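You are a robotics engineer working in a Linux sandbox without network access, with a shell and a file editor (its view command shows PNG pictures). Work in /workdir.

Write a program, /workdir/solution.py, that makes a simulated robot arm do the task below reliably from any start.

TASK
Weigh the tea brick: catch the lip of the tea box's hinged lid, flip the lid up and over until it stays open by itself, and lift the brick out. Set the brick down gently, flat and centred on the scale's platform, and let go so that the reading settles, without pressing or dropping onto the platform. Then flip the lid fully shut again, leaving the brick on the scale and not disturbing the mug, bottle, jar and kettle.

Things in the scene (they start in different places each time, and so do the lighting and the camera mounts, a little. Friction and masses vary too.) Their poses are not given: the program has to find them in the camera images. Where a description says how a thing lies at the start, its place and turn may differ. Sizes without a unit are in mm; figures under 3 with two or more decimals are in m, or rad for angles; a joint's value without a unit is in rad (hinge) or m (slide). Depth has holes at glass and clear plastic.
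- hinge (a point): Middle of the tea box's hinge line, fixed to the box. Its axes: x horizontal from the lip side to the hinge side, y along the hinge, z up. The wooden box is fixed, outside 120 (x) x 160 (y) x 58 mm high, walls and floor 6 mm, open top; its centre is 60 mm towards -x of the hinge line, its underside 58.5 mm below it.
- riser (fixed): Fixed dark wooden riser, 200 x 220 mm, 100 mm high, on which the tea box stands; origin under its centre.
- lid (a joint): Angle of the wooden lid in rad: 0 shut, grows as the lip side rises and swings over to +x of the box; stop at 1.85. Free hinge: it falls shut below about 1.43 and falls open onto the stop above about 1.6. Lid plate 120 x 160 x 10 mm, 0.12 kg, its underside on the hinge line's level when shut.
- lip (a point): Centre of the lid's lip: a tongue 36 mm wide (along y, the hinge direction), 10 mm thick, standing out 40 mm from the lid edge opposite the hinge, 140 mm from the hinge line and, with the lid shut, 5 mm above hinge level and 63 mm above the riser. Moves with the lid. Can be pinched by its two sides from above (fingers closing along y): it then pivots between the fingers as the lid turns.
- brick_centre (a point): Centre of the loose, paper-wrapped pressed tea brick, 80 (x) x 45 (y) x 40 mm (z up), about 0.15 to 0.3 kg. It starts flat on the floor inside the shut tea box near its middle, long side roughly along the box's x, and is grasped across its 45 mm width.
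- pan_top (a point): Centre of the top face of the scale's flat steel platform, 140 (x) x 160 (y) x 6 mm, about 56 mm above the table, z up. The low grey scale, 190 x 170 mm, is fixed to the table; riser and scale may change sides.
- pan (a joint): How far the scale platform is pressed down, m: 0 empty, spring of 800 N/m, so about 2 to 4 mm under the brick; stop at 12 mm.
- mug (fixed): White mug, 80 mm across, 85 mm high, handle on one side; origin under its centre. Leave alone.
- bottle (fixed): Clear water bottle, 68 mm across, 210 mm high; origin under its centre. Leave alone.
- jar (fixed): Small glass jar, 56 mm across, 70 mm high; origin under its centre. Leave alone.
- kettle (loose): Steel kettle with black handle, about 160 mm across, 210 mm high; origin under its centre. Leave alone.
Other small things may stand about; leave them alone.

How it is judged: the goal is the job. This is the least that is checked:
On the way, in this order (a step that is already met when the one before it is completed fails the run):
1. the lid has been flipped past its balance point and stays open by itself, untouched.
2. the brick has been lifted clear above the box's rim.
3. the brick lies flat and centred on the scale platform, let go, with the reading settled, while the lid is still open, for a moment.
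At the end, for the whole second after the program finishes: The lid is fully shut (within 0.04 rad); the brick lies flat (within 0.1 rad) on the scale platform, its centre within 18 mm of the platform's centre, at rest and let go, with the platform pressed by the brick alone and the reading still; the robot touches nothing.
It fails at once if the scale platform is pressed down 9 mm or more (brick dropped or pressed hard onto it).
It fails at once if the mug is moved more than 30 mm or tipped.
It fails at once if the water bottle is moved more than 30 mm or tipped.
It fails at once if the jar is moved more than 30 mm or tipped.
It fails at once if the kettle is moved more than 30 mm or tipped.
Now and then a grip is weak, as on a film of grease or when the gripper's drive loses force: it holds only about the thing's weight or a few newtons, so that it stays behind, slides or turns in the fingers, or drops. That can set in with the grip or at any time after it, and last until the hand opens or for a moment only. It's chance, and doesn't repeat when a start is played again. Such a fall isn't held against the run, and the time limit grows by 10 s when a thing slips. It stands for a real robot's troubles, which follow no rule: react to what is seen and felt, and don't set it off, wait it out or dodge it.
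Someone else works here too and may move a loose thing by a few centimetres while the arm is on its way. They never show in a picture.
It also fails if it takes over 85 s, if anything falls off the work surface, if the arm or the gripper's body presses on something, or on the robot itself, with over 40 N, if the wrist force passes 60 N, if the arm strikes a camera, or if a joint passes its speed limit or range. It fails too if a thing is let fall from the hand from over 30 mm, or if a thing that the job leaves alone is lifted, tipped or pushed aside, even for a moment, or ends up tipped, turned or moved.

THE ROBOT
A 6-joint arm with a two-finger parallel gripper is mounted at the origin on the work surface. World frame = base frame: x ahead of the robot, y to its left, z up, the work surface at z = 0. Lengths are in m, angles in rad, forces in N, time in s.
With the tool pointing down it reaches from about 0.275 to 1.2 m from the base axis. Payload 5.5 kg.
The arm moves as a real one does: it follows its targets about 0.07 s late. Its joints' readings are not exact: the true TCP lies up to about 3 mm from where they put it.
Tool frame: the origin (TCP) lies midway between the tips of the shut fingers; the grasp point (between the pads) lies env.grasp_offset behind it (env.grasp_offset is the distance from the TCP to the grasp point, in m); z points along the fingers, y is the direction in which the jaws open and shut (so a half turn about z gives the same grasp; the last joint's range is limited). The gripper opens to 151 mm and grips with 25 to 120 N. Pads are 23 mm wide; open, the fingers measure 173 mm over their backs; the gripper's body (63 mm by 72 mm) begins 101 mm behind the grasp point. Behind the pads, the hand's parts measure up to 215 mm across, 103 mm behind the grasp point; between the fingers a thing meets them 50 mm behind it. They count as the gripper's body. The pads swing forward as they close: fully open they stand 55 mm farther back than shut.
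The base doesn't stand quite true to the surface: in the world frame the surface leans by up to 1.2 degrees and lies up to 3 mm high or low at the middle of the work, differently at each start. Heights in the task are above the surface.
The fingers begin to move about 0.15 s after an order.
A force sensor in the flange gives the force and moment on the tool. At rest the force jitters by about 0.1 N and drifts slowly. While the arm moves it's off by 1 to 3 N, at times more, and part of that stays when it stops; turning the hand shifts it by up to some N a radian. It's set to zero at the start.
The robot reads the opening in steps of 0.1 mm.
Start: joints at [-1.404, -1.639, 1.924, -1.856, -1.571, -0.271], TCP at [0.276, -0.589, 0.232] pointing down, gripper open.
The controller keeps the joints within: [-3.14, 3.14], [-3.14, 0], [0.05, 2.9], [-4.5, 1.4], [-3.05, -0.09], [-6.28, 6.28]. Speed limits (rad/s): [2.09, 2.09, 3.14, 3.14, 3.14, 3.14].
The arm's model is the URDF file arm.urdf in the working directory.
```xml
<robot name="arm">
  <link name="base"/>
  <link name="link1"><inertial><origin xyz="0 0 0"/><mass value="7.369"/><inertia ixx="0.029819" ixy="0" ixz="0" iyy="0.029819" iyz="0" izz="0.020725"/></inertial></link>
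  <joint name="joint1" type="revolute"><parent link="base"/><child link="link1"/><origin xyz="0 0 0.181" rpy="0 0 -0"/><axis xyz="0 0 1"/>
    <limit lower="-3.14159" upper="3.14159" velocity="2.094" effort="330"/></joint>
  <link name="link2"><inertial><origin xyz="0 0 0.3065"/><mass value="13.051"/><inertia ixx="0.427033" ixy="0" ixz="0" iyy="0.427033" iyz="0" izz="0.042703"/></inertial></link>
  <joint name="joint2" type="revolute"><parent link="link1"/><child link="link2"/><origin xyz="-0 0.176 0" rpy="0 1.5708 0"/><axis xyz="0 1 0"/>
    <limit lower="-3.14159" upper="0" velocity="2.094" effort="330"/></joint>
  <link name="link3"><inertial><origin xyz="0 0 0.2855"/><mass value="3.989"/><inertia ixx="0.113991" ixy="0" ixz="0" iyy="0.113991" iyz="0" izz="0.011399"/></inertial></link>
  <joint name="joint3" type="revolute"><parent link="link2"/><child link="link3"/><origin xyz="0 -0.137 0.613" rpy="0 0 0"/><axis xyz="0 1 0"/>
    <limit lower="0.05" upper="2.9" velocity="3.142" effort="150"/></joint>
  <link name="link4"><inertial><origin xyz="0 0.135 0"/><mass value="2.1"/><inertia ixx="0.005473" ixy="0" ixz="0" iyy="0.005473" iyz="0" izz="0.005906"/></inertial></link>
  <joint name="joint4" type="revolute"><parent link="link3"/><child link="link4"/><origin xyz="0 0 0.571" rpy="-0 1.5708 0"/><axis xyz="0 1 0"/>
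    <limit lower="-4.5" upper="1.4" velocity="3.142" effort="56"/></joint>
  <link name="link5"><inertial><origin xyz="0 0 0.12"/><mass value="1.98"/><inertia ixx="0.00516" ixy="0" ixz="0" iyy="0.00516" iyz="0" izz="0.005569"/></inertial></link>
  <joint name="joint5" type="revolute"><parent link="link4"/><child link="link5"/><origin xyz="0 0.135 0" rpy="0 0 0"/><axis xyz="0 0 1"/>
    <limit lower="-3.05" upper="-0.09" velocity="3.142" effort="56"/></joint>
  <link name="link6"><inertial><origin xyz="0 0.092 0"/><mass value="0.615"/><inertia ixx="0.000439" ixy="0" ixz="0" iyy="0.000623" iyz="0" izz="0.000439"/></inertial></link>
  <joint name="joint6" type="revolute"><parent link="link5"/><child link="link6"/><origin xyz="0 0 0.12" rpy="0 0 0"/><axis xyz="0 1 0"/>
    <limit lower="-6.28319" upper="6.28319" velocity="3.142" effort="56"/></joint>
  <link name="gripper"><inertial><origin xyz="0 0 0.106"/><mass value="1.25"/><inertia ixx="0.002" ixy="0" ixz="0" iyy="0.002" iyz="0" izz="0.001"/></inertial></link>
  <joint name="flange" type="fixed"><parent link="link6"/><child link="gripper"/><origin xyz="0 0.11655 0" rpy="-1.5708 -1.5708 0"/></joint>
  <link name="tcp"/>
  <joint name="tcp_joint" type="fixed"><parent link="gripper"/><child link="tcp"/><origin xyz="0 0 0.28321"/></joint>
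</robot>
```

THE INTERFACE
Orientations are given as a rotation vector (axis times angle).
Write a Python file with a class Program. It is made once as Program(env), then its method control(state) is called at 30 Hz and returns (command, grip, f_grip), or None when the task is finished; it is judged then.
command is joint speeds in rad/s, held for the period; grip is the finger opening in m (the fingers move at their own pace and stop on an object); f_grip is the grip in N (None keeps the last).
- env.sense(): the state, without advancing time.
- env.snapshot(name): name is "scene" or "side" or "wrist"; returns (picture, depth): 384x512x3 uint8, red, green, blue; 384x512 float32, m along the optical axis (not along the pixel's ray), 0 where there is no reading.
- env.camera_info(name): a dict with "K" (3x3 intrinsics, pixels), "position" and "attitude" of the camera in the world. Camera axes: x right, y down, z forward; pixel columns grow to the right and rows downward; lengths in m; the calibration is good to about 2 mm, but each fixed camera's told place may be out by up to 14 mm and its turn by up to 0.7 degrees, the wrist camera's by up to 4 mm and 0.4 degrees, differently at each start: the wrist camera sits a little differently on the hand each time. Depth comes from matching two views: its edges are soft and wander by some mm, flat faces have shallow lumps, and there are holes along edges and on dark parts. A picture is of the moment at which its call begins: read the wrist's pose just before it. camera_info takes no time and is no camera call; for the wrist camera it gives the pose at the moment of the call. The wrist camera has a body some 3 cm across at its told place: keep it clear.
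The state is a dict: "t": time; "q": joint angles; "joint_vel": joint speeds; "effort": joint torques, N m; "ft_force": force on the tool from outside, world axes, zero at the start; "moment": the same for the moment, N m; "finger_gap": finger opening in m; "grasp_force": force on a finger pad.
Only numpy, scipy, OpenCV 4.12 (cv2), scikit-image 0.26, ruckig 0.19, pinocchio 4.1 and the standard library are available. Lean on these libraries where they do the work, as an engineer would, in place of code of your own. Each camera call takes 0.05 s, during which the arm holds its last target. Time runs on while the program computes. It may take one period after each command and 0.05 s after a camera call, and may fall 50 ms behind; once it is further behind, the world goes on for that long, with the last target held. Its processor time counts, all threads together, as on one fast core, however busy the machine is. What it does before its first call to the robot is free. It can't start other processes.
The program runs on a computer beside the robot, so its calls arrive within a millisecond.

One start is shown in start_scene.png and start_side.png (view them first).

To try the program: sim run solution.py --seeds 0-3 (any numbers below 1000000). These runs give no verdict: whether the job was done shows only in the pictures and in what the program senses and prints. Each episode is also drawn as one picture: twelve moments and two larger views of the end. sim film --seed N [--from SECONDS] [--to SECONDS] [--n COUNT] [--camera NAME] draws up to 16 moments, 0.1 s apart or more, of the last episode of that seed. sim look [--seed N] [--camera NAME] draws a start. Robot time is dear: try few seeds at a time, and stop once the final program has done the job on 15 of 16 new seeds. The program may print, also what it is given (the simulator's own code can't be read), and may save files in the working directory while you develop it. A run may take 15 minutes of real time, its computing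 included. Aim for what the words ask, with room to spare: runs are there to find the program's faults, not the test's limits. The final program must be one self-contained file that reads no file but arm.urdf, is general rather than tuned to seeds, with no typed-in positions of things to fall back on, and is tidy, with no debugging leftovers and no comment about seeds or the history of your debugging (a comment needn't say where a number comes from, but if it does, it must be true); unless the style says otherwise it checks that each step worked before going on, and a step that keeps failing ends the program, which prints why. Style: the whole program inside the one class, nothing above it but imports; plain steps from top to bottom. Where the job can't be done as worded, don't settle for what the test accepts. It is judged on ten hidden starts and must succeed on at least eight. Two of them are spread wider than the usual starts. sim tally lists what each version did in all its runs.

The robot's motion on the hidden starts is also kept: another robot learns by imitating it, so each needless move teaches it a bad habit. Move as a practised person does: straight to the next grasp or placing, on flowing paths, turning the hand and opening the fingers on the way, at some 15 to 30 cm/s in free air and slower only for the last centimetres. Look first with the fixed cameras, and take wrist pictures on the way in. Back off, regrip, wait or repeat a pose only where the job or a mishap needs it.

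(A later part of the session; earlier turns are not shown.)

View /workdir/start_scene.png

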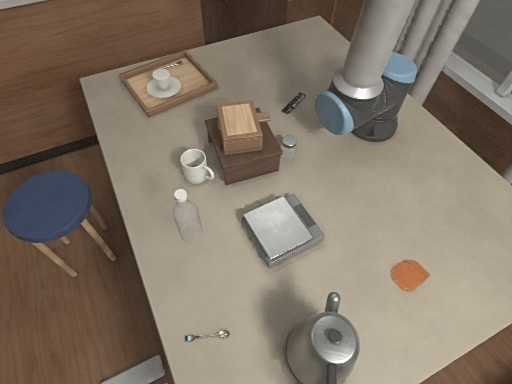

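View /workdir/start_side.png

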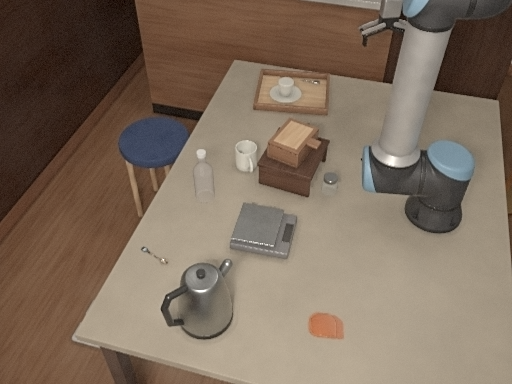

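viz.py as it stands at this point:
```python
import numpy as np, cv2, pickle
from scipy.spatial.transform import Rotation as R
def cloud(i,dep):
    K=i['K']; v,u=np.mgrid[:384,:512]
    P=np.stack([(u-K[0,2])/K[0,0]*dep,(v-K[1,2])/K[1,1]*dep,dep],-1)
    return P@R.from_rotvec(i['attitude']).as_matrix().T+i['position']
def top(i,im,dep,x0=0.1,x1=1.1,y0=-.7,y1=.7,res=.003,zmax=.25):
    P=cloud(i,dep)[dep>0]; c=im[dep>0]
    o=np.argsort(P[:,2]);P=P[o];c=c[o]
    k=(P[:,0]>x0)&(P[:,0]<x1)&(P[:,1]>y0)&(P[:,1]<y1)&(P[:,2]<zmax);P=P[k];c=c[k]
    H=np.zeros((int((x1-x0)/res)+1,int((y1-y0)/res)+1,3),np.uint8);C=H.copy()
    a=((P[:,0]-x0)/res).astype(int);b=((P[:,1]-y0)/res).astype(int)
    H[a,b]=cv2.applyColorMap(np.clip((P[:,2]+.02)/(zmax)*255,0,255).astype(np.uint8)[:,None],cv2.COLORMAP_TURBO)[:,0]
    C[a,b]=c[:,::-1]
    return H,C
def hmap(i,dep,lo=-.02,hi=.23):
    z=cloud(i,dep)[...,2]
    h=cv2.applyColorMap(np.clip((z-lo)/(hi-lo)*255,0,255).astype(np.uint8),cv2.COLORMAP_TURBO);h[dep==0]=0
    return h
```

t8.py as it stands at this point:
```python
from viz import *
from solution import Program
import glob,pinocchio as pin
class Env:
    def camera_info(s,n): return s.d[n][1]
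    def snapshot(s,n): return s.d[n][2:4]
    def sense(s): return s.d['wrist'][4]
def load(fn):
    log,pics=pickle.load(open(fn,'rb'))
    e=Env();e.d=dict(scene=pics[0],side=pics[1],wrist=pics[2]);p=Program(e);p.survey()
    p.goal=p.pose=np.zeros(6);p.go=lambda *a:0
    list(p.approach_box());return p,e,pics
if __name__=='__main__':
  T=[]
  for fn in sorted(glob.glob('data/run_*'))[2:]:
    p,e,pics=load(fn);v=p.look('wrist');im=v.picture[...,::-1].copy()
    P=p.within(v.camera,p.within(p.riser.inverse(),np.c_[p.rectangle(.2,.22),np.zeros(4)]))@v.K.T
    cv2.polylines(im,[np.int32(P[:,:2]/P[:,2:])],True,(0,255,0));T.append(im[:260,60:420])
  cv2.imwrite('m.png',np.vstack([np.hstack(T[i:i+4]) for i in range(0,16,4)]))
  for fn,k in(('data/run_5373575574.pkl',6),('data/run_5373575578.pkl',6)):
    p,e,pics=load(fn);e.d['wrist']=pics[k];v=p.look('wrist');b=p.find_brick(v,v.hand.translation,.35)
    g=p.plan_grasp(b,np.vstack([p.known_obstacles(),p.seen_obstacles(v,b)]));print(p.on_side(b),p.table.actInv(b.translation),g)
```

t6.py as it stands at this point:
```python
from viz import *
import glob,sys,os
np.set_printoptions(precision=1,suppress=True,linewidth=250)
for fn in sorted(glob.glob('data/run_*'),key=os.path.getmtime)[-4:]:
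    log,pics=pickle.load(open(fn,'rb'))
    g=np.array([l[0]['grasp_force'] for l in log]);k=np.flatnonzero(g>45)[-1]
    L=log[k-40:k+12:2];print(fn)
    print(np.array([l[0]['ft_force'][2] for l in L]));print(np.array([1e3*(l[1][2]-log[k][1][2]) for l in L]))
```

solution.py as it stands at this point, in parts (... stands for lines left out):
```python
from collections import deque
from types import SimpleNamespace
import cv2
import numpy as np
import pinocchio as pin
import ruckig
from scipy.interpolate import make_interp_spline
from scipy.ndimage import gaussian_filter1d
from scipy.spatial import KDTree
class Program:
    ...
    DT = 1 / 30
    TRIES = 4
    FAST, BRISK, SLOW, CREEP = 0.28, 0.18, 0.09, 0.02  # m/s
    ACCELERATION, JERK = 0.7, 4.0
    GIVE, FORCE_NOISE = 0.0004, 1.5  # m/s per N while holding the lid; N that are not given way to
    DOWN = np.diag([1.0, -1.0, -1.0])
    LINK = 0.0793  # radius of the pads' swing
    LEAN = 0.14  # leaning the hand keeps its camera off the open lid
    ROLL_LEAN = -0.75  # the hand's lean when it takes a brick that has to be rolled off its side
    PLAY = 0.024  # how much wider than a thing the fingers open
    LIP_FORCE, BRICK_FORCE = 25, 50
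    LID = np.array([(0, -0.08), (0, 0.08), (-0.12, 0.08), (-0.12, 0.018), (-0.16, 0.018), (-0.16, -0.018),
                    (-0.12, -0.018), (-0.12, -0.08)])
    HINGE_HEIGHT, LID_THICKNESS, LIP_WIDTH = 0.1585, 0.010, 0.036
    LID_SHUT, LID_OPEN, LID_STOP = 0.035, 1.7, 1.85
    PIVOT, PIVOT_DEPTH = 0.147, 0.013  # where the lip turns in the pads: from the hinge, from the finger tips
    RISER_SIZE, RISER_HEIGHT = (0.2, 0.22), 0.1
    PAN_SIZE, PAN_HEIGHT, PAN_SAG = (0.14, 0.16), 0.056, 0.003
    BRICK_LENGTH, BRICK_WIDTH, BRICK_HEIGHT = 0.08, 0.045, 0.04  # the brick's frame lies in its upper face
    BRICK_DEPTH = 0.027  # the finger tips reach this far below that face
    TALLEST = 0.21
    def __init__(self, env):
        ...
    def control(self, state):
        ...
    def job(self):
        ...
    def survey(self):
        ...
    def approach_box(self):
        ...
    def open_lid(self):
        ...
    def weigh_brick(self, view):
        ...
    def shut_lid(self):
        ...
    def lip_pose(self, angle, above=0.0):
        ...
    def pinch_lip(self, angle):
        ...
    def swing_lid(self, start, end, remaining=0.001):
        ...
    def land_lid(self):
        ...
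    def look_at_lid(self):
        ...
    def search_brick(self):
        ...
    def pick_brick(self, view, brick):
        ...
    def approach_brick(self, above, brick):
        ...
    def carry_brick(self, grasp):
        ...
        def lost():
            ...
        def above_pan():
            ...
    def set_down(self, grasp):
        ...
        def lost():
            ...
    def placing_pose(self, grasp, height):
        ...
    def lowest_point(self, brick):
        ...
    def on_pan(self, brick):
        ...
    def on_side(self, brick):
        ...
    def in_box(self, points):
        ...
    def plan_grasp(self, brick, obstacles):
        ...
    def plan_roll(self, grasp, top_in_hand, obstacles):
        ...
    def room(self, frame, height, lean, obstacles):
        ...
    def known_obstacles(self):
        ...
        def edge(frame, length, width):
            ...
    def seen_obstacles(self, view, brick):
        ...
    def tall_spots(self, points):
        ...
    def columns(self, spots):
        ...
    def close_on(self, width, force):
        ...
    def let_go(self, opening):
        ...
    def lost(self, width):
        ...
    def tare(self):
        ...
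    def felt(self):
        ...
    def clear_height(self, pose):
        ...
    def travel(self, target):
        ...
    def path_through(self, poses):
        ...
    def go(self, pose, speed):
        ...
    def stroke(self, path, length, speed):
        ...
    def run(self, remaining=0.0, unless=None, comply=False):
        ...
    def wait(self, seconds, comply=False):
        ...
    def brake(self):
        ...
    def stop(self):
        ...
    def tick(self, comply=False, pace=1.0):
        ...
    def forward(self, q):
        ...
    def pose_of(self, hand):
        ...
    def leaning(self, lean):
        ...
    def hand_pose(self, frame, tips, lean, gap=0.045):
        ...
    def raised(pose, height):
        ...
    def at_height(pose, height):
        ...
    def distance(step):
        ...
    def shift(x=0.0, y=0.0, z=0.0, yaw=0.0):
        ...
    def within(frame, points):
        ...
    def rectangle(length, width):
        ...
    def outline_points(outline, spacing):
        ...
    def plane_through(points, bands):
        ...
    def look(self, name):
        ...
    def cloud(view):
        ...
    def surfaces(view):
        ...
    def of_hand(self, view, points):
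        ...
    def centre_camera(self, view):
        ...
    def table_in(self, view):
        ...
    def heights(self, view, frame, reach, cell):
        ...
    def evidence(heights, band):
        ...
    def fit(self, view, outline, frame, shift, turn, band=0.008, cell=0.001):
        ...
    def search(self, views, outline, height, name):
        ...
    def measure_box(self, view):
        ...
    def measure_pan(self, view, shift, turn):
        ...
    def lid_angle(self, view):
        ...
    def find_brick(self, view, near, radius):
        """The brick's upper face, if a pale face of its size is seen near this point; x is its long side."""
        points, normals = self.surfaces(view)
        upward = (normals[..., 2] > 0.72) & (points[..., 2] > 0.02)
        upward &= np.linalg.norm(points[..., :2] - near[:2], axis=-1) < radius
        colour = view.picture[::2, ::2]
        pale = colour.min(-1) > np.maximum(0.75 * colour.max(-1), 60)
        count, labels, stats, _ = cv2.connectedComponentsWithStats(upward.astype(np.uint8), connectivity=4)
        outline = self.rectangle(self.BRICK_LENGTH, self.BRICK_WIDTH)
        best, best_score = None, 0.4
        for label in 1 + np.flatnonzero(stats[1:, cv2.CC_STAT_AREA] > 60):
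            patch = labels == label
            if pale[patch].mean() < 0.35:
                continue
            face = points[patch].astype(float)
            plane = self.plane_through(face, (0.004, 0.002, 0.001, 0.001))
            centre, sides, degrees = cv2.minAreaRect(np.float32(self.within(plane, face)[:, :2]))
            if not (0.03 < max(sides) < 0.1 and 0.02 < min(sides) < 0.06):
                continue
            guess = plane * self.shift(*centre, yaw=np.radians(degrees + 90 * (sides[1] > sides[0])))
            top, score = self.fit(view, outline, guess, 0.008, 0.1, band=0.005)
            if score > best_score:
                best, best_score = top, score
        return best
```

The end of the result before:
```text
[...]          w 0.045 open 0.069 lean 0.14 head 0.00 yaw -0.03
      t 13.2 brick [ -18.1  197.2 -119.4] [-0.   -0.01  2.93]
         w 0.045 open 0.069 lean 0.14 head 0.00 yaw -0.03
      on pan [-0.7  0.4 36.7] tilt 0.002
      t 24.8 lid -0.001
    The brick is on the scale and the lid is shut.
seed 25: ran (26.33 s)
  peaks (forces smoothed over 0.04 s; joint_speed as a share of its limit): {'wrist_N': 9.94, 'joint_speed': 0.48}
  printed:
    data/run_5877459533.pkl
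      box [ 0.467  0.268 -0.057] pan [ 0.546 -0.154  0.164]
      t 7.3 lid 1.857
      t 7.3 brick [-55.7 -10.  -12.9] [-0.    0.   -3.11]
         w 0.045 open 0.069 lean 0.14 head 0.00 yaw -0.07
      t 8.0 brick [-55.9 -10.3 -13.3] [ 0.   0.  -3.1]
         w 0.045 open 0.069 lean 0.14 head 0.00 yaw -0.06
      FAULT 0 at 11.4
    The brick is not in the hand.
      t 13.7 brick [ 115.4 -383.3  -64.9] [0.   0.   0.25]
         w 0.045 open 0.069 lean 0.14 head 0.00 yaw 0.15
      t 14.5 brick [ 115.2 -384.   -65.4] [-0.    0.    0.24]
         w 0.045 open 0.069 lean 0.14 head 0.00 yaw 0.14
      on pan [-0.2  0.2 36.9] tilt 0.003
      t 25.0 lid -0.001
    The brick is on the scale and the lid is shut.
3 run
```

```bash
cd /workdir; python3 -c "
from viz import *
log,pics=pickle.load(open('data/run_5830794781.pkl','rb'));p=pics[-1]
cv2.imwrite('m.png',cv2.resize(np.hstack([p[2][...,::-1],hmap(p[1],p[3],0,.12)]),None,fx=1.5,fy=1.5))"
```

View /workdir/m.png

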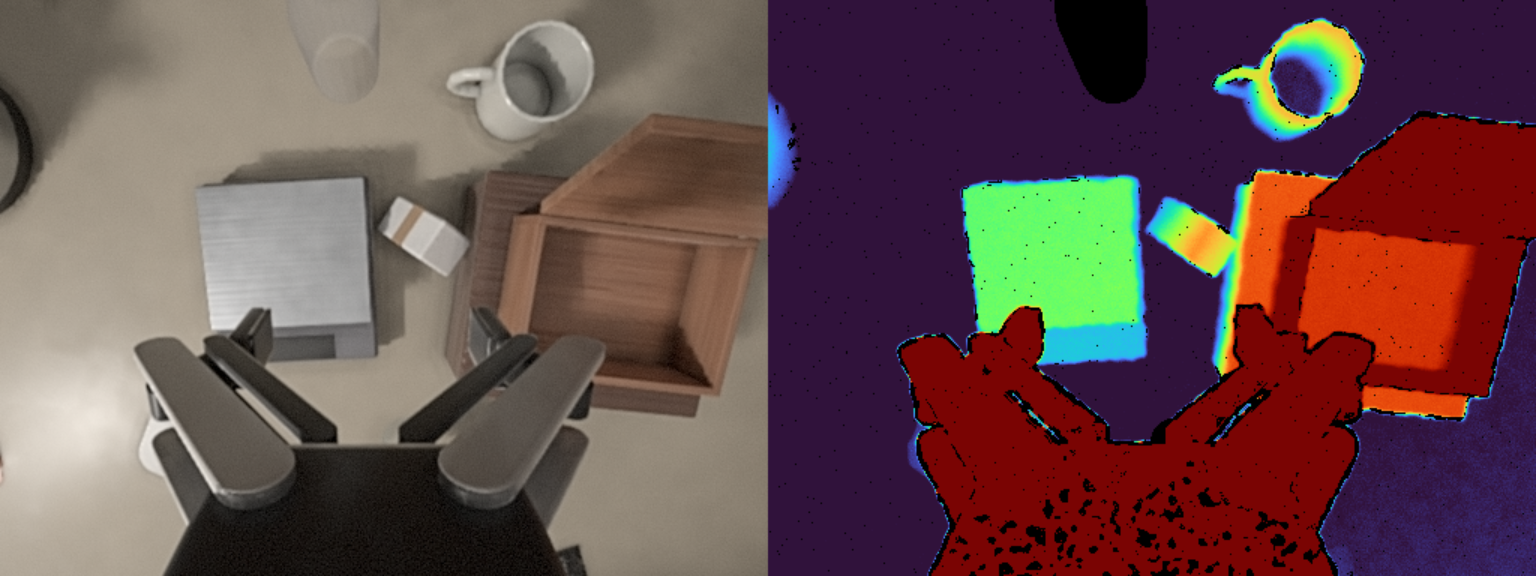

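```bash
cd /workdir; cp solution.py old.py; python3 - <<'E'
s=open('solution.py').read()
def rep(a,b):
    global s
    assert s.count(a)==1,a
    s=s.replace(a,b)
rep('''        upward = (normals[..., 2] > 0.72) & (points[..., 2] > 0.02)
''','''        smooth = np.linalg.norm(cv2.blur(np.nan_to_num(normals), (3, 3)), axis=-1) > 0.97
        upward = smooth & (normals[..., 2] > 0.5) & (points[..., 2] > 0.02)
''')
rep('''            if not (0.03 < max(sides) < 0.1 and 0.02 < min(sides) < 0.06):
                continue
''','''            x, y, z = self.pan.actInv(face.mean(0))
            of_scale = -0.125 < x < 0.08 and abs(y) < 0.09 and z < 0.008
            if of_scale or not (0.04 < max(sides) < 0.1 and 0.015 < min(sides) < 0.06):
                continue
''')
rep('cv2.CC_STAT_AREA] > 60','cv2.CC_STAT_AREA] > 50')
open('solution.py','w').write(s)
E
cat > t11.py <<'E'
from t8 import *
import old,time
n=0;sc=[];T=[]
for fn in sorted(glob.glob('data/run_*'))[2:]:
    p,e,pics=load(fn)
    fit=p.fit;S=[]
    def f(*a,**k):
        r=fit(*a,**k);S.append(round(float(r[1]),2));return r
    p.fit=f
    for k in range(2,len(pics)):
        e.d['wrist']=pics[k];v=p.look('wrist');S.clear();t=time.process_time()
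        b=p.find_brick(v,v.hand.translation,.35);T.append(time.process_time()-t);s=list(S);a=old.Program.find_brick(p,v,v.hand.translation,.35);n+=1
        if b: sc.append(max(s))
        if bool(a)!=bool(b) or (a and np.linalg.norm(a.translation-b.translation)>.003) or (len(s)>1 and sorted(s)[-2]>.25) or (b and max(s)<.5):
            print(fn,k,len(pics),s,a and a.translation.round(3),b and (b.translation.round(3),b.rotation[2,2].round(2)))
            if '5830794781' in fn and b: print(p.plan_grasp(b,np.vstack([p.known_obstacles(),p.seen_obstacles(v,b)])).pose)
print(n,np.percentile(sc,[0,5,50]),max(T))
E
OPENBLAS_NUM_THREADS=1 python3 t11.py
```

```text
data/run_5100609953.pkl 4 9 [0.28, 0.87] [ 0.56  -0.263  0.141] (array([ 0.56 , -0.263,  0.141]), np.float64(1.0))
data/run_5100609953.pkl 6 9 [0.65, 0.3] [0.565 0.187 0.144] (array([0.565, 0.187, 0.144]), np.float64(1.0))
data/run_5100652982.pkl 3 9 [0.29, 0.8] [ 0.605 -0.186  0.138] (array([ 0.605, -0.186,  0.138]), np.float64(1.0))
data/run_5100769745.pkl 2 9 [] [ 0.51  -0.222  0.056] None
data/run_5161420267.pkl 3 9 [0.29, 0.81] [ 0.605 -0.186  0.138] (array([ 0.605, -0.186,  0.138]), np.float64(1.0))
data/run_5161796884.pkl 8 9 [0.44, 0.17, 0.31] [ 0.651 -0.088  0.096] (array([ 0.651, -0.088,  0.096]), np.float64(1.0))
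data/run_5178195886.pkl 2 11 [] [0.604 0.035 0.053] None
data/run_5178195886.pkl 5 11 [0.84, 0.27] [ 0.486 -0.18   0.147] (array([ 0.486, -0.18 ,  0.147]), np.float64(1.0))
data/run_5178195886.pkl 10 11 [] [ 0.412 -0.02   0.07 ] None
data/run_5186022495.pkl 3 9 [0.27, 0.88] [ 0.629 -0.178  0.155] (array([ 0.629, -0.178,  0.155]), np.float64(1.0))
data/run_5217129354.pkl 4 9 [0.28, 0.87] [ 0.607 -0.22   0.153] (array([ 0.607, -0.219,  0.153]), np.float64(1.0))
data/run_5373575574.pkl 5 8 [0.28, 0.89] [ 0.606 -0.22   0.153] (array([ 0.607, -0.22 ,  0.153]), np.float64(1.0))
data/run_5373575574.pkl 6 8 [0.75, 0.26] [ 0.584 -0.045  0.045] (array([ 0.583, -0.044,  0.045]), np.float64(1.0))
data/run_5373575578.pkl 16 24 [0.49, 0.26] [ 0.509 -0.256  0.095] (array([ 0.509, -0.255,  0.095]), np.float64(1.0))
data/run_5653742656.pkl 4 7 [0.29, 0.87] [ 0.607 -0.22   0.153] (array([ 0.607, -0.22 ,  0.153]), np.float64(1.0))
data/run_5653742656.pkl 6 7 [0.89, 0.28, 0.21, 0.13] [ 0.591 -0.055  0.045] (array([ 0.591, -0.055,  0.045]), np.float64(1.0))
data/run_5653788212.pkl 5 10 [0.2] [ 0.439 -0.119  0.046] None
data/run_5653788212.pkl 6 10 [0.73, 0.56] [0.542 0.132 0.173] (array([0.542, 0.132, 0.173]), np.float64(0.85))
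data/run_5653873756.pkl 3 11 [0.29, 0.85] [ 0.623 -0.175  0.144] (array([ 0.622, -0.175,  0.144]), np.float64(1.0))
data/run_5793413520.pkl 4 12 [0.29, 0.87] [ 0.607 -0.22   0.153] (array([ 0.607, -0.22 ,  0.153]), np.float64(1.0))
data/run_5830585688.pkl 4 11 [0.26, 0.85] [ 0.506 -0.196  0.151] (array([ 0.506, -0.196,  0.151]), np.float64(1.0))
data/run_5830585688.pkl 7 11 [0.73, 0.3, 0.54] None (array([0.452, 0.196, 0.131]), np.float64(0.71))
data/run_5830751698.pkl 8 16 [0.48] [ 0.485 -0.207  0.044] (array([ 0.589, -0.056,  0.219]), np.float64(1.0))
data/run_5830751698.pkl 9 16 [0.49] [ 0.583 -0.163  0.158] (array([ 0.583, -0.163,  0.158]), np.float64(1.0))
data/run_5830751698.pkl 12 16 [0.73, 0.58] [ 0.582 -0.197  0.141] (array([ 0.582, -0.197,  0.141]), np.float64(0.75))
data/run_5830794781.pkl 6 7 [0.56] [0.495 0.117 0.032] (array([0.622, 0.062, 0.058]), np.float64(0.57))
[ 0.60998506  0.03998878  0.04066519 -0.07718241  0.82439334  1.19560032]
data/run_5877497386.pkl 2 14 [] [0.373 0.039 0.077] None
246 [0.44 0.52 0.81] 0.040462187999999344
```

```bash
cd /workdir; python3 - <<'E'
s=open('solution.py').read()
a='''            top, score = self.fit(view, outline, guess, 0.008, 0.1, band=0.005)
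'''
assert a in s
s=s.replace(a,'''            hidden = max(self.BRICK_LENGTH - max(sides), self.BRICK_WIDTH - min(sides), 0.012)
            top, score = self.fit(view, outline, guess, 0.6 * hidden, 0.2, band=0.005)
''')
open('solution.py','w').write(s)
E
OPENBLAS_NUM_THREADS=1 python3 t11.py | grep -E "None|^[0-9]"; awk 'length>120{print FILENAME": "FNR}' solution.py; sed -n 1,420p solution.py
```

```text
data/run_5100708974.pkl 8 9 [0.49] None (array([ 0.578, -0.1  ,  0.09 ]), np.float64(1.0))
data/run_5100769745.pkl 2 9 [] [ 0.51  -0.222  0.056] None
data/run_5178195886.pkl 2 11 [] [0.604 0.035 0.053] None
data/run_5178195886.pkl 10 11 [] [ 0.412 -0.02   0.07 ] None
data/run_5653788212.pkl 5 10 [0.31] [ 0.439 -0.119  0.046] None
data/run_5830585688.pkl 7 11 [0.73, 0.3, 0.54] None (array([0.452, 0.196, 0.131]), np.float64(0.71))
data/run_5877497386.pkl 2 14 [] [0.373 0.039 0.077] None
246 [0.48  0.52  0.805] 0.04351545099999932
from collections import deque
from types import SimpleNamespace

import cv2
import numpy as np
import pinocchio as pin
import ruckig
from scipy.interpolate import make_interp_spline
from scipy.ndimage import gaussian_filter1d
from scipy.spatial import KDTree


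class Program:
    """Opens the tea box, weighs the brick and shuts the box again.

    The job is a generator that yields one command per control period. Things are rigid frames in the world.
    A hand pose is (x, y, z, roll, pitch, yaw) of the TCP, with all angles zero when the fingers point down and
    the wrist camera faces +x. Moves are strokes that add up where they overlap, which rounds the corners.
    """

    DT = 1 / 30
    TRIES = 4
    FAST, BRISK, SLOW, CREEP = 0.28, 0.18, 0.09, 0.02  # m/s
    ACCELERATION, JERK = 0.7, 4.0
    GIVE, FORCE_NOISE = 0.0004, 1.5  # m/s per N while holding the lid; N that are not given way to

    DOWN = np.diag([1.0, -1.0, -1.0])
    LINK = 0.0793  # radius of the pads' swing
    LEAN = 0.14  # leaning the hand keeps its camera off the open lid
    ROLL_LEAN = -0.75  # the hand's lean when it takes a brick that has to be rolled off its side
    PLAY = 0.024  # how much wider than a thing the fingers open
    LIP_FORCE, BRICK_FORCE = 25, 50

    LID = np.array([(0, -0.08), (0, 0.08), (-0.12, 0.08), (-0.12, 0.018), (-0.16, 0.018), (-0.16, -0.018),
                    (-0.12, -0.018), (-0.12, -0.08)])
    HINGE_HEIGHT, LID_THICKNESS, LIP_WIDTH = 0.1585, 0.010, 0.036
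    LID_SHUT, LID_OPEN, LID_STOP = 0.035, 1.7, 1.85
    PIVOT, PIVOT_DEPTH = 0.147, 0.013  # where the lip turns in the pads: from the hinge, from the finger tips
    RISER_SIZE, RISER_HEIGHT = (0.2, 0.22), 0.1
    PAN_SIZE, PAN_HEIGHT, PAN_SAG = (0.14, 0.16), 0.056, 0.003
    BRICK_LENGTH, BRICK_WIDTH, BRICK_HEIGHT = 0.08, 0.045, 0.04  # the brick's frame lies in its upper face
    BRICK_DEPTH = 0.027  # the finger tips reach this far below that face
    TALLEST = 0.21

    def __init__(self, env):
        cv2.setNumThreads(1)
        self.env = env
        self.model = pin.buildModelFromUrdf("arm.urdf")
        self.data = self.model.createData()
        self.tcp = self.model.getFrameId("tcp")
        self.camera_error = np.zeros(3)
        self.strokes = []
        self.recent_forces = deque(maxlen=9)
        self.steps = self.job()

    def control(self, state):
        self.state = state
        self.recent_forces.append(state["ft_force"].copy())
        try:
            return next(self.steps, None)
        except RuntimeError as reason:
            print(f"Stopped at {state['t']:.1f} s: {reason}")
            return None

    # ---------------------------------------------------------------- the job

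    def job(self):
        self.q = self.state["q"].copy()
        self.pose = self.goal = self.pose_of(self.forward(self.q))
        self.opening, self.force = self.LIP_WIDTH + self.PLAY, self.LIP_FORCE
        self.tare()
        self.survey()
        yield from self.approach_box()
        view = yield from self.open_lid()
        yield from self.weigh_brick(view)
        yield from self.shut_lid()
        print("The brick is on the scale and the lid is shut.")

    def survey(self):
        """Find the box, the scale and whatever stands tall, roughly, with the fixed cameras."""
        views = [self.look(name) for name in ("scene", "side")]
        for view in views:
            view.camera = self.table_in(view).actInv(view.camera)
            view.points = self.cloud(view)
        lid = self.search(views, self.LID, self.HINGE_HEIGHT + self.LID_THICKNESS, "tea box")
        self.hinge = lid * self.shift(z=-self.LID_THICKNESS)
        self.pan = self.search(views, self.rectangle(*self.PAN_SIZE), self.PAN_HEIGHT, "scale")
        self.tall = KDTree(self.tall_spots(np.vstack([view.points.reshape(-1, 3) for view in views])))

    def approach_box(self):
        """Head for the lip, and measure the table's lean and the box with the wrist camera on the way in."""
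        self.go(self.lip_pose(0, above=0.09), self.FAST)
        yield from self.run(0.045)
        view = self.look("wrist")
        self.centre_camera(view)
        self.table = self.table_in(view)
        self.hinge, self.pan = self.table * self.hinge, self.table * self.pan
        if not self.measure_box(view):
            yield from self.run()
            view = self.look("wrist")
            if not self.measure_box(view):
                raise RuntimeError("the wrist camera does not see the lid")
        under_box = self.hinge * self.shift(x=-0.06, z=self.RISER_HEIGHT - self.HINGE_HEIGHT)
        self.riser, _ = self.fit(view, self.rectangle(*self.RISER_SIZE), under_box, 0.015, 0.75, cell=0.002)

    def open_lid(self):
        """Swing the lid over to its stop. Returns a picture of the open box."""
        angle = 0
        for _ in range(self.TRIES):
            if (yield from self.pinch_lip(angle)):
                yield from self.swing_lid(angle, self.LID_STOP - 0.05)
            yield from self.let_go(self.BRICK_WIDTH + self.PLAY)
            if self.hinge.actInv(self.pose[:3])[0] > 0:
                self.go(self.hand_pose(self.hinge, (-0.06, 0, 0.075), self.LEAN), self.BRISK)
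                yield from self.run(0.035)
            view, angle = yield from self.look_at_lid()
            if angle > self.LID_OPEN:
                return view
            print(f"The lid did not stay open ({angle:.2f} rad).")
            if angle < self.LID_SHUT:
                self.measure_box(view)
            if self.distance(self.lip_pose(angle) - self.goal) > 0.03:
                self.go(self.lip_pose(angle, above=0.05), self.BRISK)
                yield from self.run(0.02)
        raise RuntimeError("could not open the lid")

    def weigh_brick(self, view):
        """Bring the brick to the middle of the platform, from the box or from wherever it has slipped to."""
        brick = self.find_brick(view, self.hinge.act(np.array([-0.06, 0, 0])), 0.1)
        for _ in range(self.TRIES + 1):
            if not brick:
                view, brick = yield from self.search_brick()
            grasp = yield from self.pick_brick(view, brick)
            if not (grasp and (yield from self.carry_brick(grasp)) and (yield from self.set_down(grasp))):
                print("The brick is not in the hand.")
                brick = None
                continue
            yield from self.let_go(grasp.width + self.PLAY)
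            self.go(self.raised(self.goal, 0.11), self.FAST)
            yield from self.run(0.075)
            view = self.look("wrist")
            brick = self.find_brick(view, self.pan.translation, 0.15)
            if brick and self.on_pan(brick):
                return
            print("The brick does not lie flat and centred on the platform.")
        raise RuntimeError("could not put the brick on the scale")

    def shut_lid(self):
        angle = self.LID_STOP
        for _ in range(self.TRIES):
            self.opening = self.LIP_WIDTH + self.PLAY
            self.travel(self.lip_pose(angle, above=0.055))
            yield from self.run(0.02)
            if (yield from self.pinch_lip(angle)) and (yield from self.swing_lid(angle, 0.025, remaining=0.001)):
                yield from self.land_lid()
            yield from self.let_go(self.LIP_WIDTH + self.PLAY)
            self.go(self.raised(self.goal, 0.05), self.BRISK)
            yield from self.run()
            _, angle = yield from self.look_at_lid()
            if angle < self.LID_SHUT:
                return
            print(f"The lid is not shut ({angle:.2f} rad).")
        raise RuntimeError("could not shut the lid")

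    # ---------------------------------------------------------------- handling the lid

    def lip_pose(self, angle, above=0.0):
        pivot = pin.rpy.rpyToMatrix(0, angle, 0) @ (-self.PIVOT, 0, self.LID_THICKNESS / 2)
        return self.hand_pose(self.hinge, pivot + (0, 0, above - self.PIVOT_DEPTH), 0, self.LIP_WIDTH)

    def pinch_lip(self, angle):
        self.opening = self.LIP_WIDTH + self.PLAY
        self.go(self.lip_pose(angle), 0.14)
        return (yield from self.close_on(self.LIP_WIDTH, self.LIP_FORCE))

    def swing_lid(self, start, end, remaining=0.001):
        """Lead the lip round the hinge, giving way to the forces that errors in the arc bring about."""
        self.stroke(lambda u: self.lip_pose(start + u * (end - start)), abs(end - start) * self.PIVOT, self.BRISK)
        done = yield from self.run(remaining, comply=True,
                                   unless=lambda: self.lost(self.LIP_WIDTH) or np.linalg.norm(self.felt()) > 30)
        if not done:
            yield from self.brake()
        return done

    def land_lid(self):
        """Lower the nearly shut lid until the rim is felt, and take the pressure off it."""
        touch = max(self.felt()[2], 0) + 4
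        self.go(self.raised(self.goal, -0.011), 0.014)
        if not (yield from self.run(comply=True, unless=lambda: self.felt()[2] > touch)):
            self.pose = self.pose_of(self.forward(self.state["q"]))
            self.stop()

    def look_at_lid(self):
        """A wrist picture and the lid's angle in it. A lid that is caught midway gets time to fall."""
        view = self.look("wrist")
        angle = self.lid_angle(view)
        if self.LID_SHUT < angle < self.LID_OPEN:
            yield from self.wait(0.8)
            view = self.look("wrist")
            angle = self.lid_angle(view)
        return view, angle

    # ---------------------------------------------------------------- handling the brick

    def search_brick(self):
        """Look for a lost brick from above: first from where the hand is, then from nearer the base."""
        if self.pose[2] < self.clear_height(self.pose) - 0.02:
            self.opening = max(self.opening, self.BRICK_WIDTH + 0.01)
            self.go(self.at_height(self.goal, self.clear_height(self.goal)), self.BRISK)
            yield from self.run(0.025)
        self.opening, near = 0.1, self.goal[:3]
        for back, height in ((0, 0.24), (0.1, 0.33), (0, 0.36)):
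            self.go(np.r_[near[0] - back, near[1], max(height, near[2]), 0, -self.LEAN, self.pose[5]], self.BRISK)
            yield from self.run()
            yield from self.wait(0.3)
            view = self.look("wrist")
            brick = self.find_brick(view, near, 0.35)
            if brick:
                return view, brick
        raise RuntimeError("cannot find the brick")

    def pick_brick(self, view, brick):
        """Grasp the brick, looking again just above it. Returns the grasp, or None if it failed."""
        obstacles = np.vstack([self.known_obstacles(), self.seen_obstacles(view, brick)])
        grasp = self.plan_grasp(brick, obstacles)
        for _ in range(self.TRIES):
            self.opening = grasp.opening
            yield from self.approach_brick(grasp.above, brick)
            if grasp.rolls:
                break
            view = self.look("wrist")
            brick = self.find_brick(view, brick.translation, 0.1)
            if not brick:
                return None
            obstacles = np.vstack([obstacles, self.seen_obstacles(view, brick)])
            aimed, grasp = grasp, self.plan_grasp(brick, obstacles)
            if self.distance(grasp.above - aimed.above) < 0.008:
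                break
        else:
            return None
        self.opening = grasp.opening
        self.go(grasp.pose, self.SLOW)
        if (yield from self.close_on(grasp.width, self.BRICK_FORCE)):
            return grasp
        yield from self.let_go(grasp.opening)
        return None

    def approach_brick(self, above, brick):
        """Go straight to a brick that is close by or in the box; come down from on high to any other."""
        if self.distance(above - self.goal) > (0.12 if self.in_box(brick.translation) else 0.04):
            if self.goal[2] < self.clear_height(self.goal):
                self.go(self.at_height(self.goal, self.clear_height(self.goal)), self.BRISK)
                yield from self.run(0.02)
            self.travel(self.at_height(above, max(above[2], self.clear_height(above))))
            yield from self.run(0.02)
        self.go(above, self.BRISK)
        yield from self.run(0.015)

    def carry_brick(self, grasp):
        """Lift the brick clear and bring it over the platform, which is measured on the way."""
        def lost():
            return self.lost(grasp.width)

        def above_pan():
            return self.hand_pose(self.pan * self.shift(yaw=grasp.heading), (0, 0, 0.055), grasp.lean, grasp.width)

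        self.go(self.at_height(self.goal, max(self.clear_height(self.goal), self.goal[2] + 0.045)), self.BRISK)
        if (yield from self.run(0.028, unless=lost)):
            self.travel(above_pan())
            if (yield from self.run(0.14, unless=lost)):
                aimed = above_pan()
                self.measure_pan(self.look("wrist"), 0.04, 0.25)
                self.go(self.goal + above_pan() - aimed, self.BRISK)
                if (yield from self.run(0.02, unless=lost)):
                    return True
        yield from self.brake()
        return False

    def set_down(self, grasp):
        """Lower the brick, as it now sits in the fingers, until the platform bears it. False if it drops."""
        def lost():
            return self.lost(grasp.width)

        touching = False
        for attempt in range(self.TRIES):
            view = self.look("wrist")
            brick = self.find_brick(view, view.hand.translation, 0.07)
            if lost():
                yield from self.brake()
                return False
            if attempt > 0 and (self.lowest_point(self.pan.actInv(brick)) < 0.001 if brick else touching):
                return True
            if brick:
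                grasp.in_hand = view.hand.actInv(brick)
            if attempt == 0:
                yield self.tick()
                self.measure_pan(view, 0.025, 0.15)
            self.tare()
            if self.goal[2] > self.placing_pose(grasp, 0.008)[2]:
                self.go(self.placing_pose(grasp, 0.008), self.SLOW)
            if (yield from self.run(0.003, unless=lambda: lost() or self.felt()[2] > 4)):
                self.tare()
                self.go(self.placing_pose(grasp, -self.PAN_SAG), self.CREEP)
                yield from self.run(unless=lambda: lost() or self.felt()[2] > 3)
            self.stop()
            touching = self.felt()[2] > 0.8
            if touching and not lost() and self.pose[2] < self.placing_pose(grasp, 0)[2]:
                return True
            yield from self.wait(0.1)
        raise RuntimeError("the platform does not take the brick's weight")

    def placing_pose(self, grasp, height):
        """The hand pose that holds the brick level and centred at this height above the platform."""
        up = grasp.in_hand.rotation[:, 2]
        turn = self.leaning(np.clip(np.arctan2(up[0], -up[2]), grasp.lean - 0.5, min(grasp.lean + 0.45, 0.95)))
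        brick = pin.SE3(turn, np.zeros(3)) * grasp.in_hand
        x, y, _ = brick.act(np.array([0, 0, -self.BRICK_HEIGHT / 2]))
        hand = pin.SE3(turn, np.array([-x, -y, height - self.lowest_point(brick)]))
        return self.pose_of(self.pan * self.shift(yaw=grasp.heading) * hand)

    def lowest_point(self, brick):
        along, _, up = abs(brick.rotation[2])
        return brick.translation[2] - along * self.BRICK_LENGTH / 2 - up * self.BRICK_HEIGHT

    def on_pan(self, brick):
        local = self.pan.actInv(brick)
        return (np.linalg.norm(local.translation[:2]) < 0.011 and local.rotation[2, 2] > np.cos(0.08)
                and abs(local.translation[2] + self.PAN_SAG - self.BRICK_HEIGHT) < 0.008 and not self.on_side(brick))

    def on_side(self, brick):
        """Whether a brick on the table or the platform stands as high as it is wide."""
        over_pan = self.pan.actInv(brick.translation)
        on_platform = (abs(over_pan[:2]) < np.array(self.PAN_SIZE) / 2).all()
        height = over_pan[2] + self.PAN_SAG if on_platform else self.table.actInv(brick.translation)[2]
        return brick.rotation[2, 2] > np.cos(0.08) and -0.0023 < height - self.BRICK_WIDTH < 0.004

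    def in_box(self, points):
        return (abs(self.within(self.hinge, points)[..., :2] - (-0.06, 0)) < (0.062, 0.082)).all(-1)

    def plan_grasp(self, brick, obstacles):
        """The first grasp that has room for the hand: across the width, else across the ends, else canted.

        A brick on its side is taken across the ends with the hand leaning over, to be set down a quarter turn on.
        The grasp's heading and lean are those of the hand over the platform.
        """
        outward = brick.rotation.T @ self.hinge.rotation[:, 0]
        lengthwise, crosswise = (0 if outward[0] > 0 else np.pi), np.copysign(np.pi / 2, outward[1])
        leans = (self.LEAN, 0, 0.4, -0.3)
        ways = [(lengthwise, self.BRICK_WIDTH, lean, along, 0) for lean in leans for along in (0, 0.012, -0.012)]
        ways += [(yaw, self.BRICK_LENGTH, lean, 0, 0) for lean in leans for yaw in (crosswise, -crosswise)]
        ways += [(lengthwise, self.BRICK_WIDTH, self.LEAN, 0, cant) for cant in (0.15, -0.15, 0.28, -0.28)]
        if self.on_side(brick):
            off_box = np.copysign(np.pi / 2, -brick.actInv(self.riser.translation)[1])
            ways = [(yaw, self.BRICK_LENGTH, self.ROLL_LEAN, 0, 0) for yaw in (off_box, -off_box)] + ways
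        for slack in (0.004, 0.001):
            for yaw, width, lean, along, cant in ways:
                frame = brick * pin.SE3(pin.rpy.rpyToMatrix(cant, 0, yaw), np.array([along, 0, -self.BRICK_DEPTH / 2]))
                frame = frame * self.shift(z=self.BRICK_DEPTH / 2)
                span = width + abs(cant) * self.BRICK_DEPTH
                left, right = self.room(frame, -self.BRICK_DEPTH, lean, obstacles) - span / 2
                if min(left, right) < slack:
                    continue
                left, right = min(left, self.PLAY) / 2, min(right, self.PLAY) / 2
                pose = self.hand_pose(frame, (0, (left - right) / 2, -self.BRICK_DEPTH), lean, width)
                hand = pin.SE3(frame.rotation @ self.leaning(lean), pose[:3])
                grasp = SimpleNamespace(pose=pose, above=self.pose_of(hand * self.shift(z=-self.BRICK_DEPTH - 0.02)),
                                        width=width, opening=span + left + right, in_hand=hand.actInv(brick),
                                        heading=0, lean=lean, rolls=lean == self.ROLL_LEAN)
                if grasp.rolls:
                    self.plan_roll(grasp, hand.actInv(frame), obstacles)
                return grasp
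        raise RuntimeError("there is no room for the fingers beside the brick")

    def plan_roll(self, grasp, top_in_hand, obstacles):
        """Make the brick's face on the camera's side its upper one, and find room for the hand at the scale."""
        side = pin.SE3(pin.rpy.rpyToMatrix(0, np.pi / 2, 0), np.array([self.BRICK_HEIGHT, 0, -self.BRICK_WIDTH]) / 2)
        grasp.in_hand = top_in_hand * side * self.shift(yaw=np.pi / 2)
        grasp.lean += np.pi / 2
        for grasp.heading in sorted(np.arange(-6, 7) * np.pi / 8, key=lambda yaw: abs(yaw - grasp.pose[5])):
            frame = self.pan * self.shift(yaw=grasp.heading)
            if self.room(frame, self.BRICK_HEIGHT / 2, grasp.lean, obstacles).min() > grasp.width / 2 + 0.035:
                return
        raise RuntimeError("the brick lies on its side and there is no room to roll it over")

    def room(self, frame, height, lean, obstacles):
        """How far the left and the right pad can open when the hand comes in along its own axis to this spot."""
        tips = frame * pin.SE3(self.leaning(lean), np.array([0, 0, height]))
        x, y, z = self.within(tips, obstacles).T
        wrist_by_base = np.linalg.norm(tips.act(np.array([0, 0, -0.4]))[:2]) < 0.26 + 0.16 * max(lean - 0.2, 0)
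        if wrist_by_base or np.any((np.hypot(x - 0.083, y) < 0.035) & (z < -0.19)):
            return np.zeros(2)
        thickness = np.interp(-z, (0.04, 0.05, 0.1, 0.115, 0.25), (0.014, 0.024, 0.024, 0.04, 0.065))
        near = (z < 0.003) & (abs(x) < thickness)
        free = abs(y) - np.interp(-z, (0.04, 0.056), (0.011, 0.031))
        return np.array([free[near & (y <= 0)].min(initial=1), free[near & (y > 0)].min(initial=1)])

    def known_obstacles(self):
        """Points on the box's rim, the open lid, the riser's edge and the tall things."""
        def edge(frame, length, width):
            points = self.outline_points(self.rectangle(length, width), 0.004)[0]
            return self.within(frame.inverse(), np.c_[points.real, points.imag, np.zeros(len(points))])

        radius, y = np.mgrid[0:0.161:0.01, -0.08:0.081:0.01].reshape(2, -1)
        lid = np.c_[-radius * np.cos(self.LID_STOP), y, radius * np.sin(self.LID_STOP)]
        lid = self.within(self.hinge.inverse(), lid[(radius < 0.125) | (abs(y) < 0.025)])
        rim = self.hinge * self.shift(x=-0.06)
        return np.vstack([lid, edge(rim, 0.108, 0.148), edge(rim, 0.12, 0.16), edge(self.riser, *self.RISER_SIZE),
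                          self.columns(self.tall.data)])

    def seen_obstacles(self, view, brick):
        """Points on surfaces that face the camera, other than those of the brick, the box and the hand."""
        points, normals = self.surfaces(view)
        rays = points - view.camera.translation
        points = points[-(normals * rays).sum(-1) > 0.5 * np.linalg.norm(rays, axis=-1)][::2]
        points = points[points[:, 2] > 0.02]
        outside = abs(self.within(brick, points)[:, :2]) - (self.BRICK_LENGTH / 2, self.BRICK_WIDTH / 2)
        points = points[(outside > 0.005).any(1) & ~self.in_box(points) & ~self.of_hand(view, points)]
        return np.vstack([points, self.columns(self.tall_spots(points))])

    def tall_spots(self, points):
```

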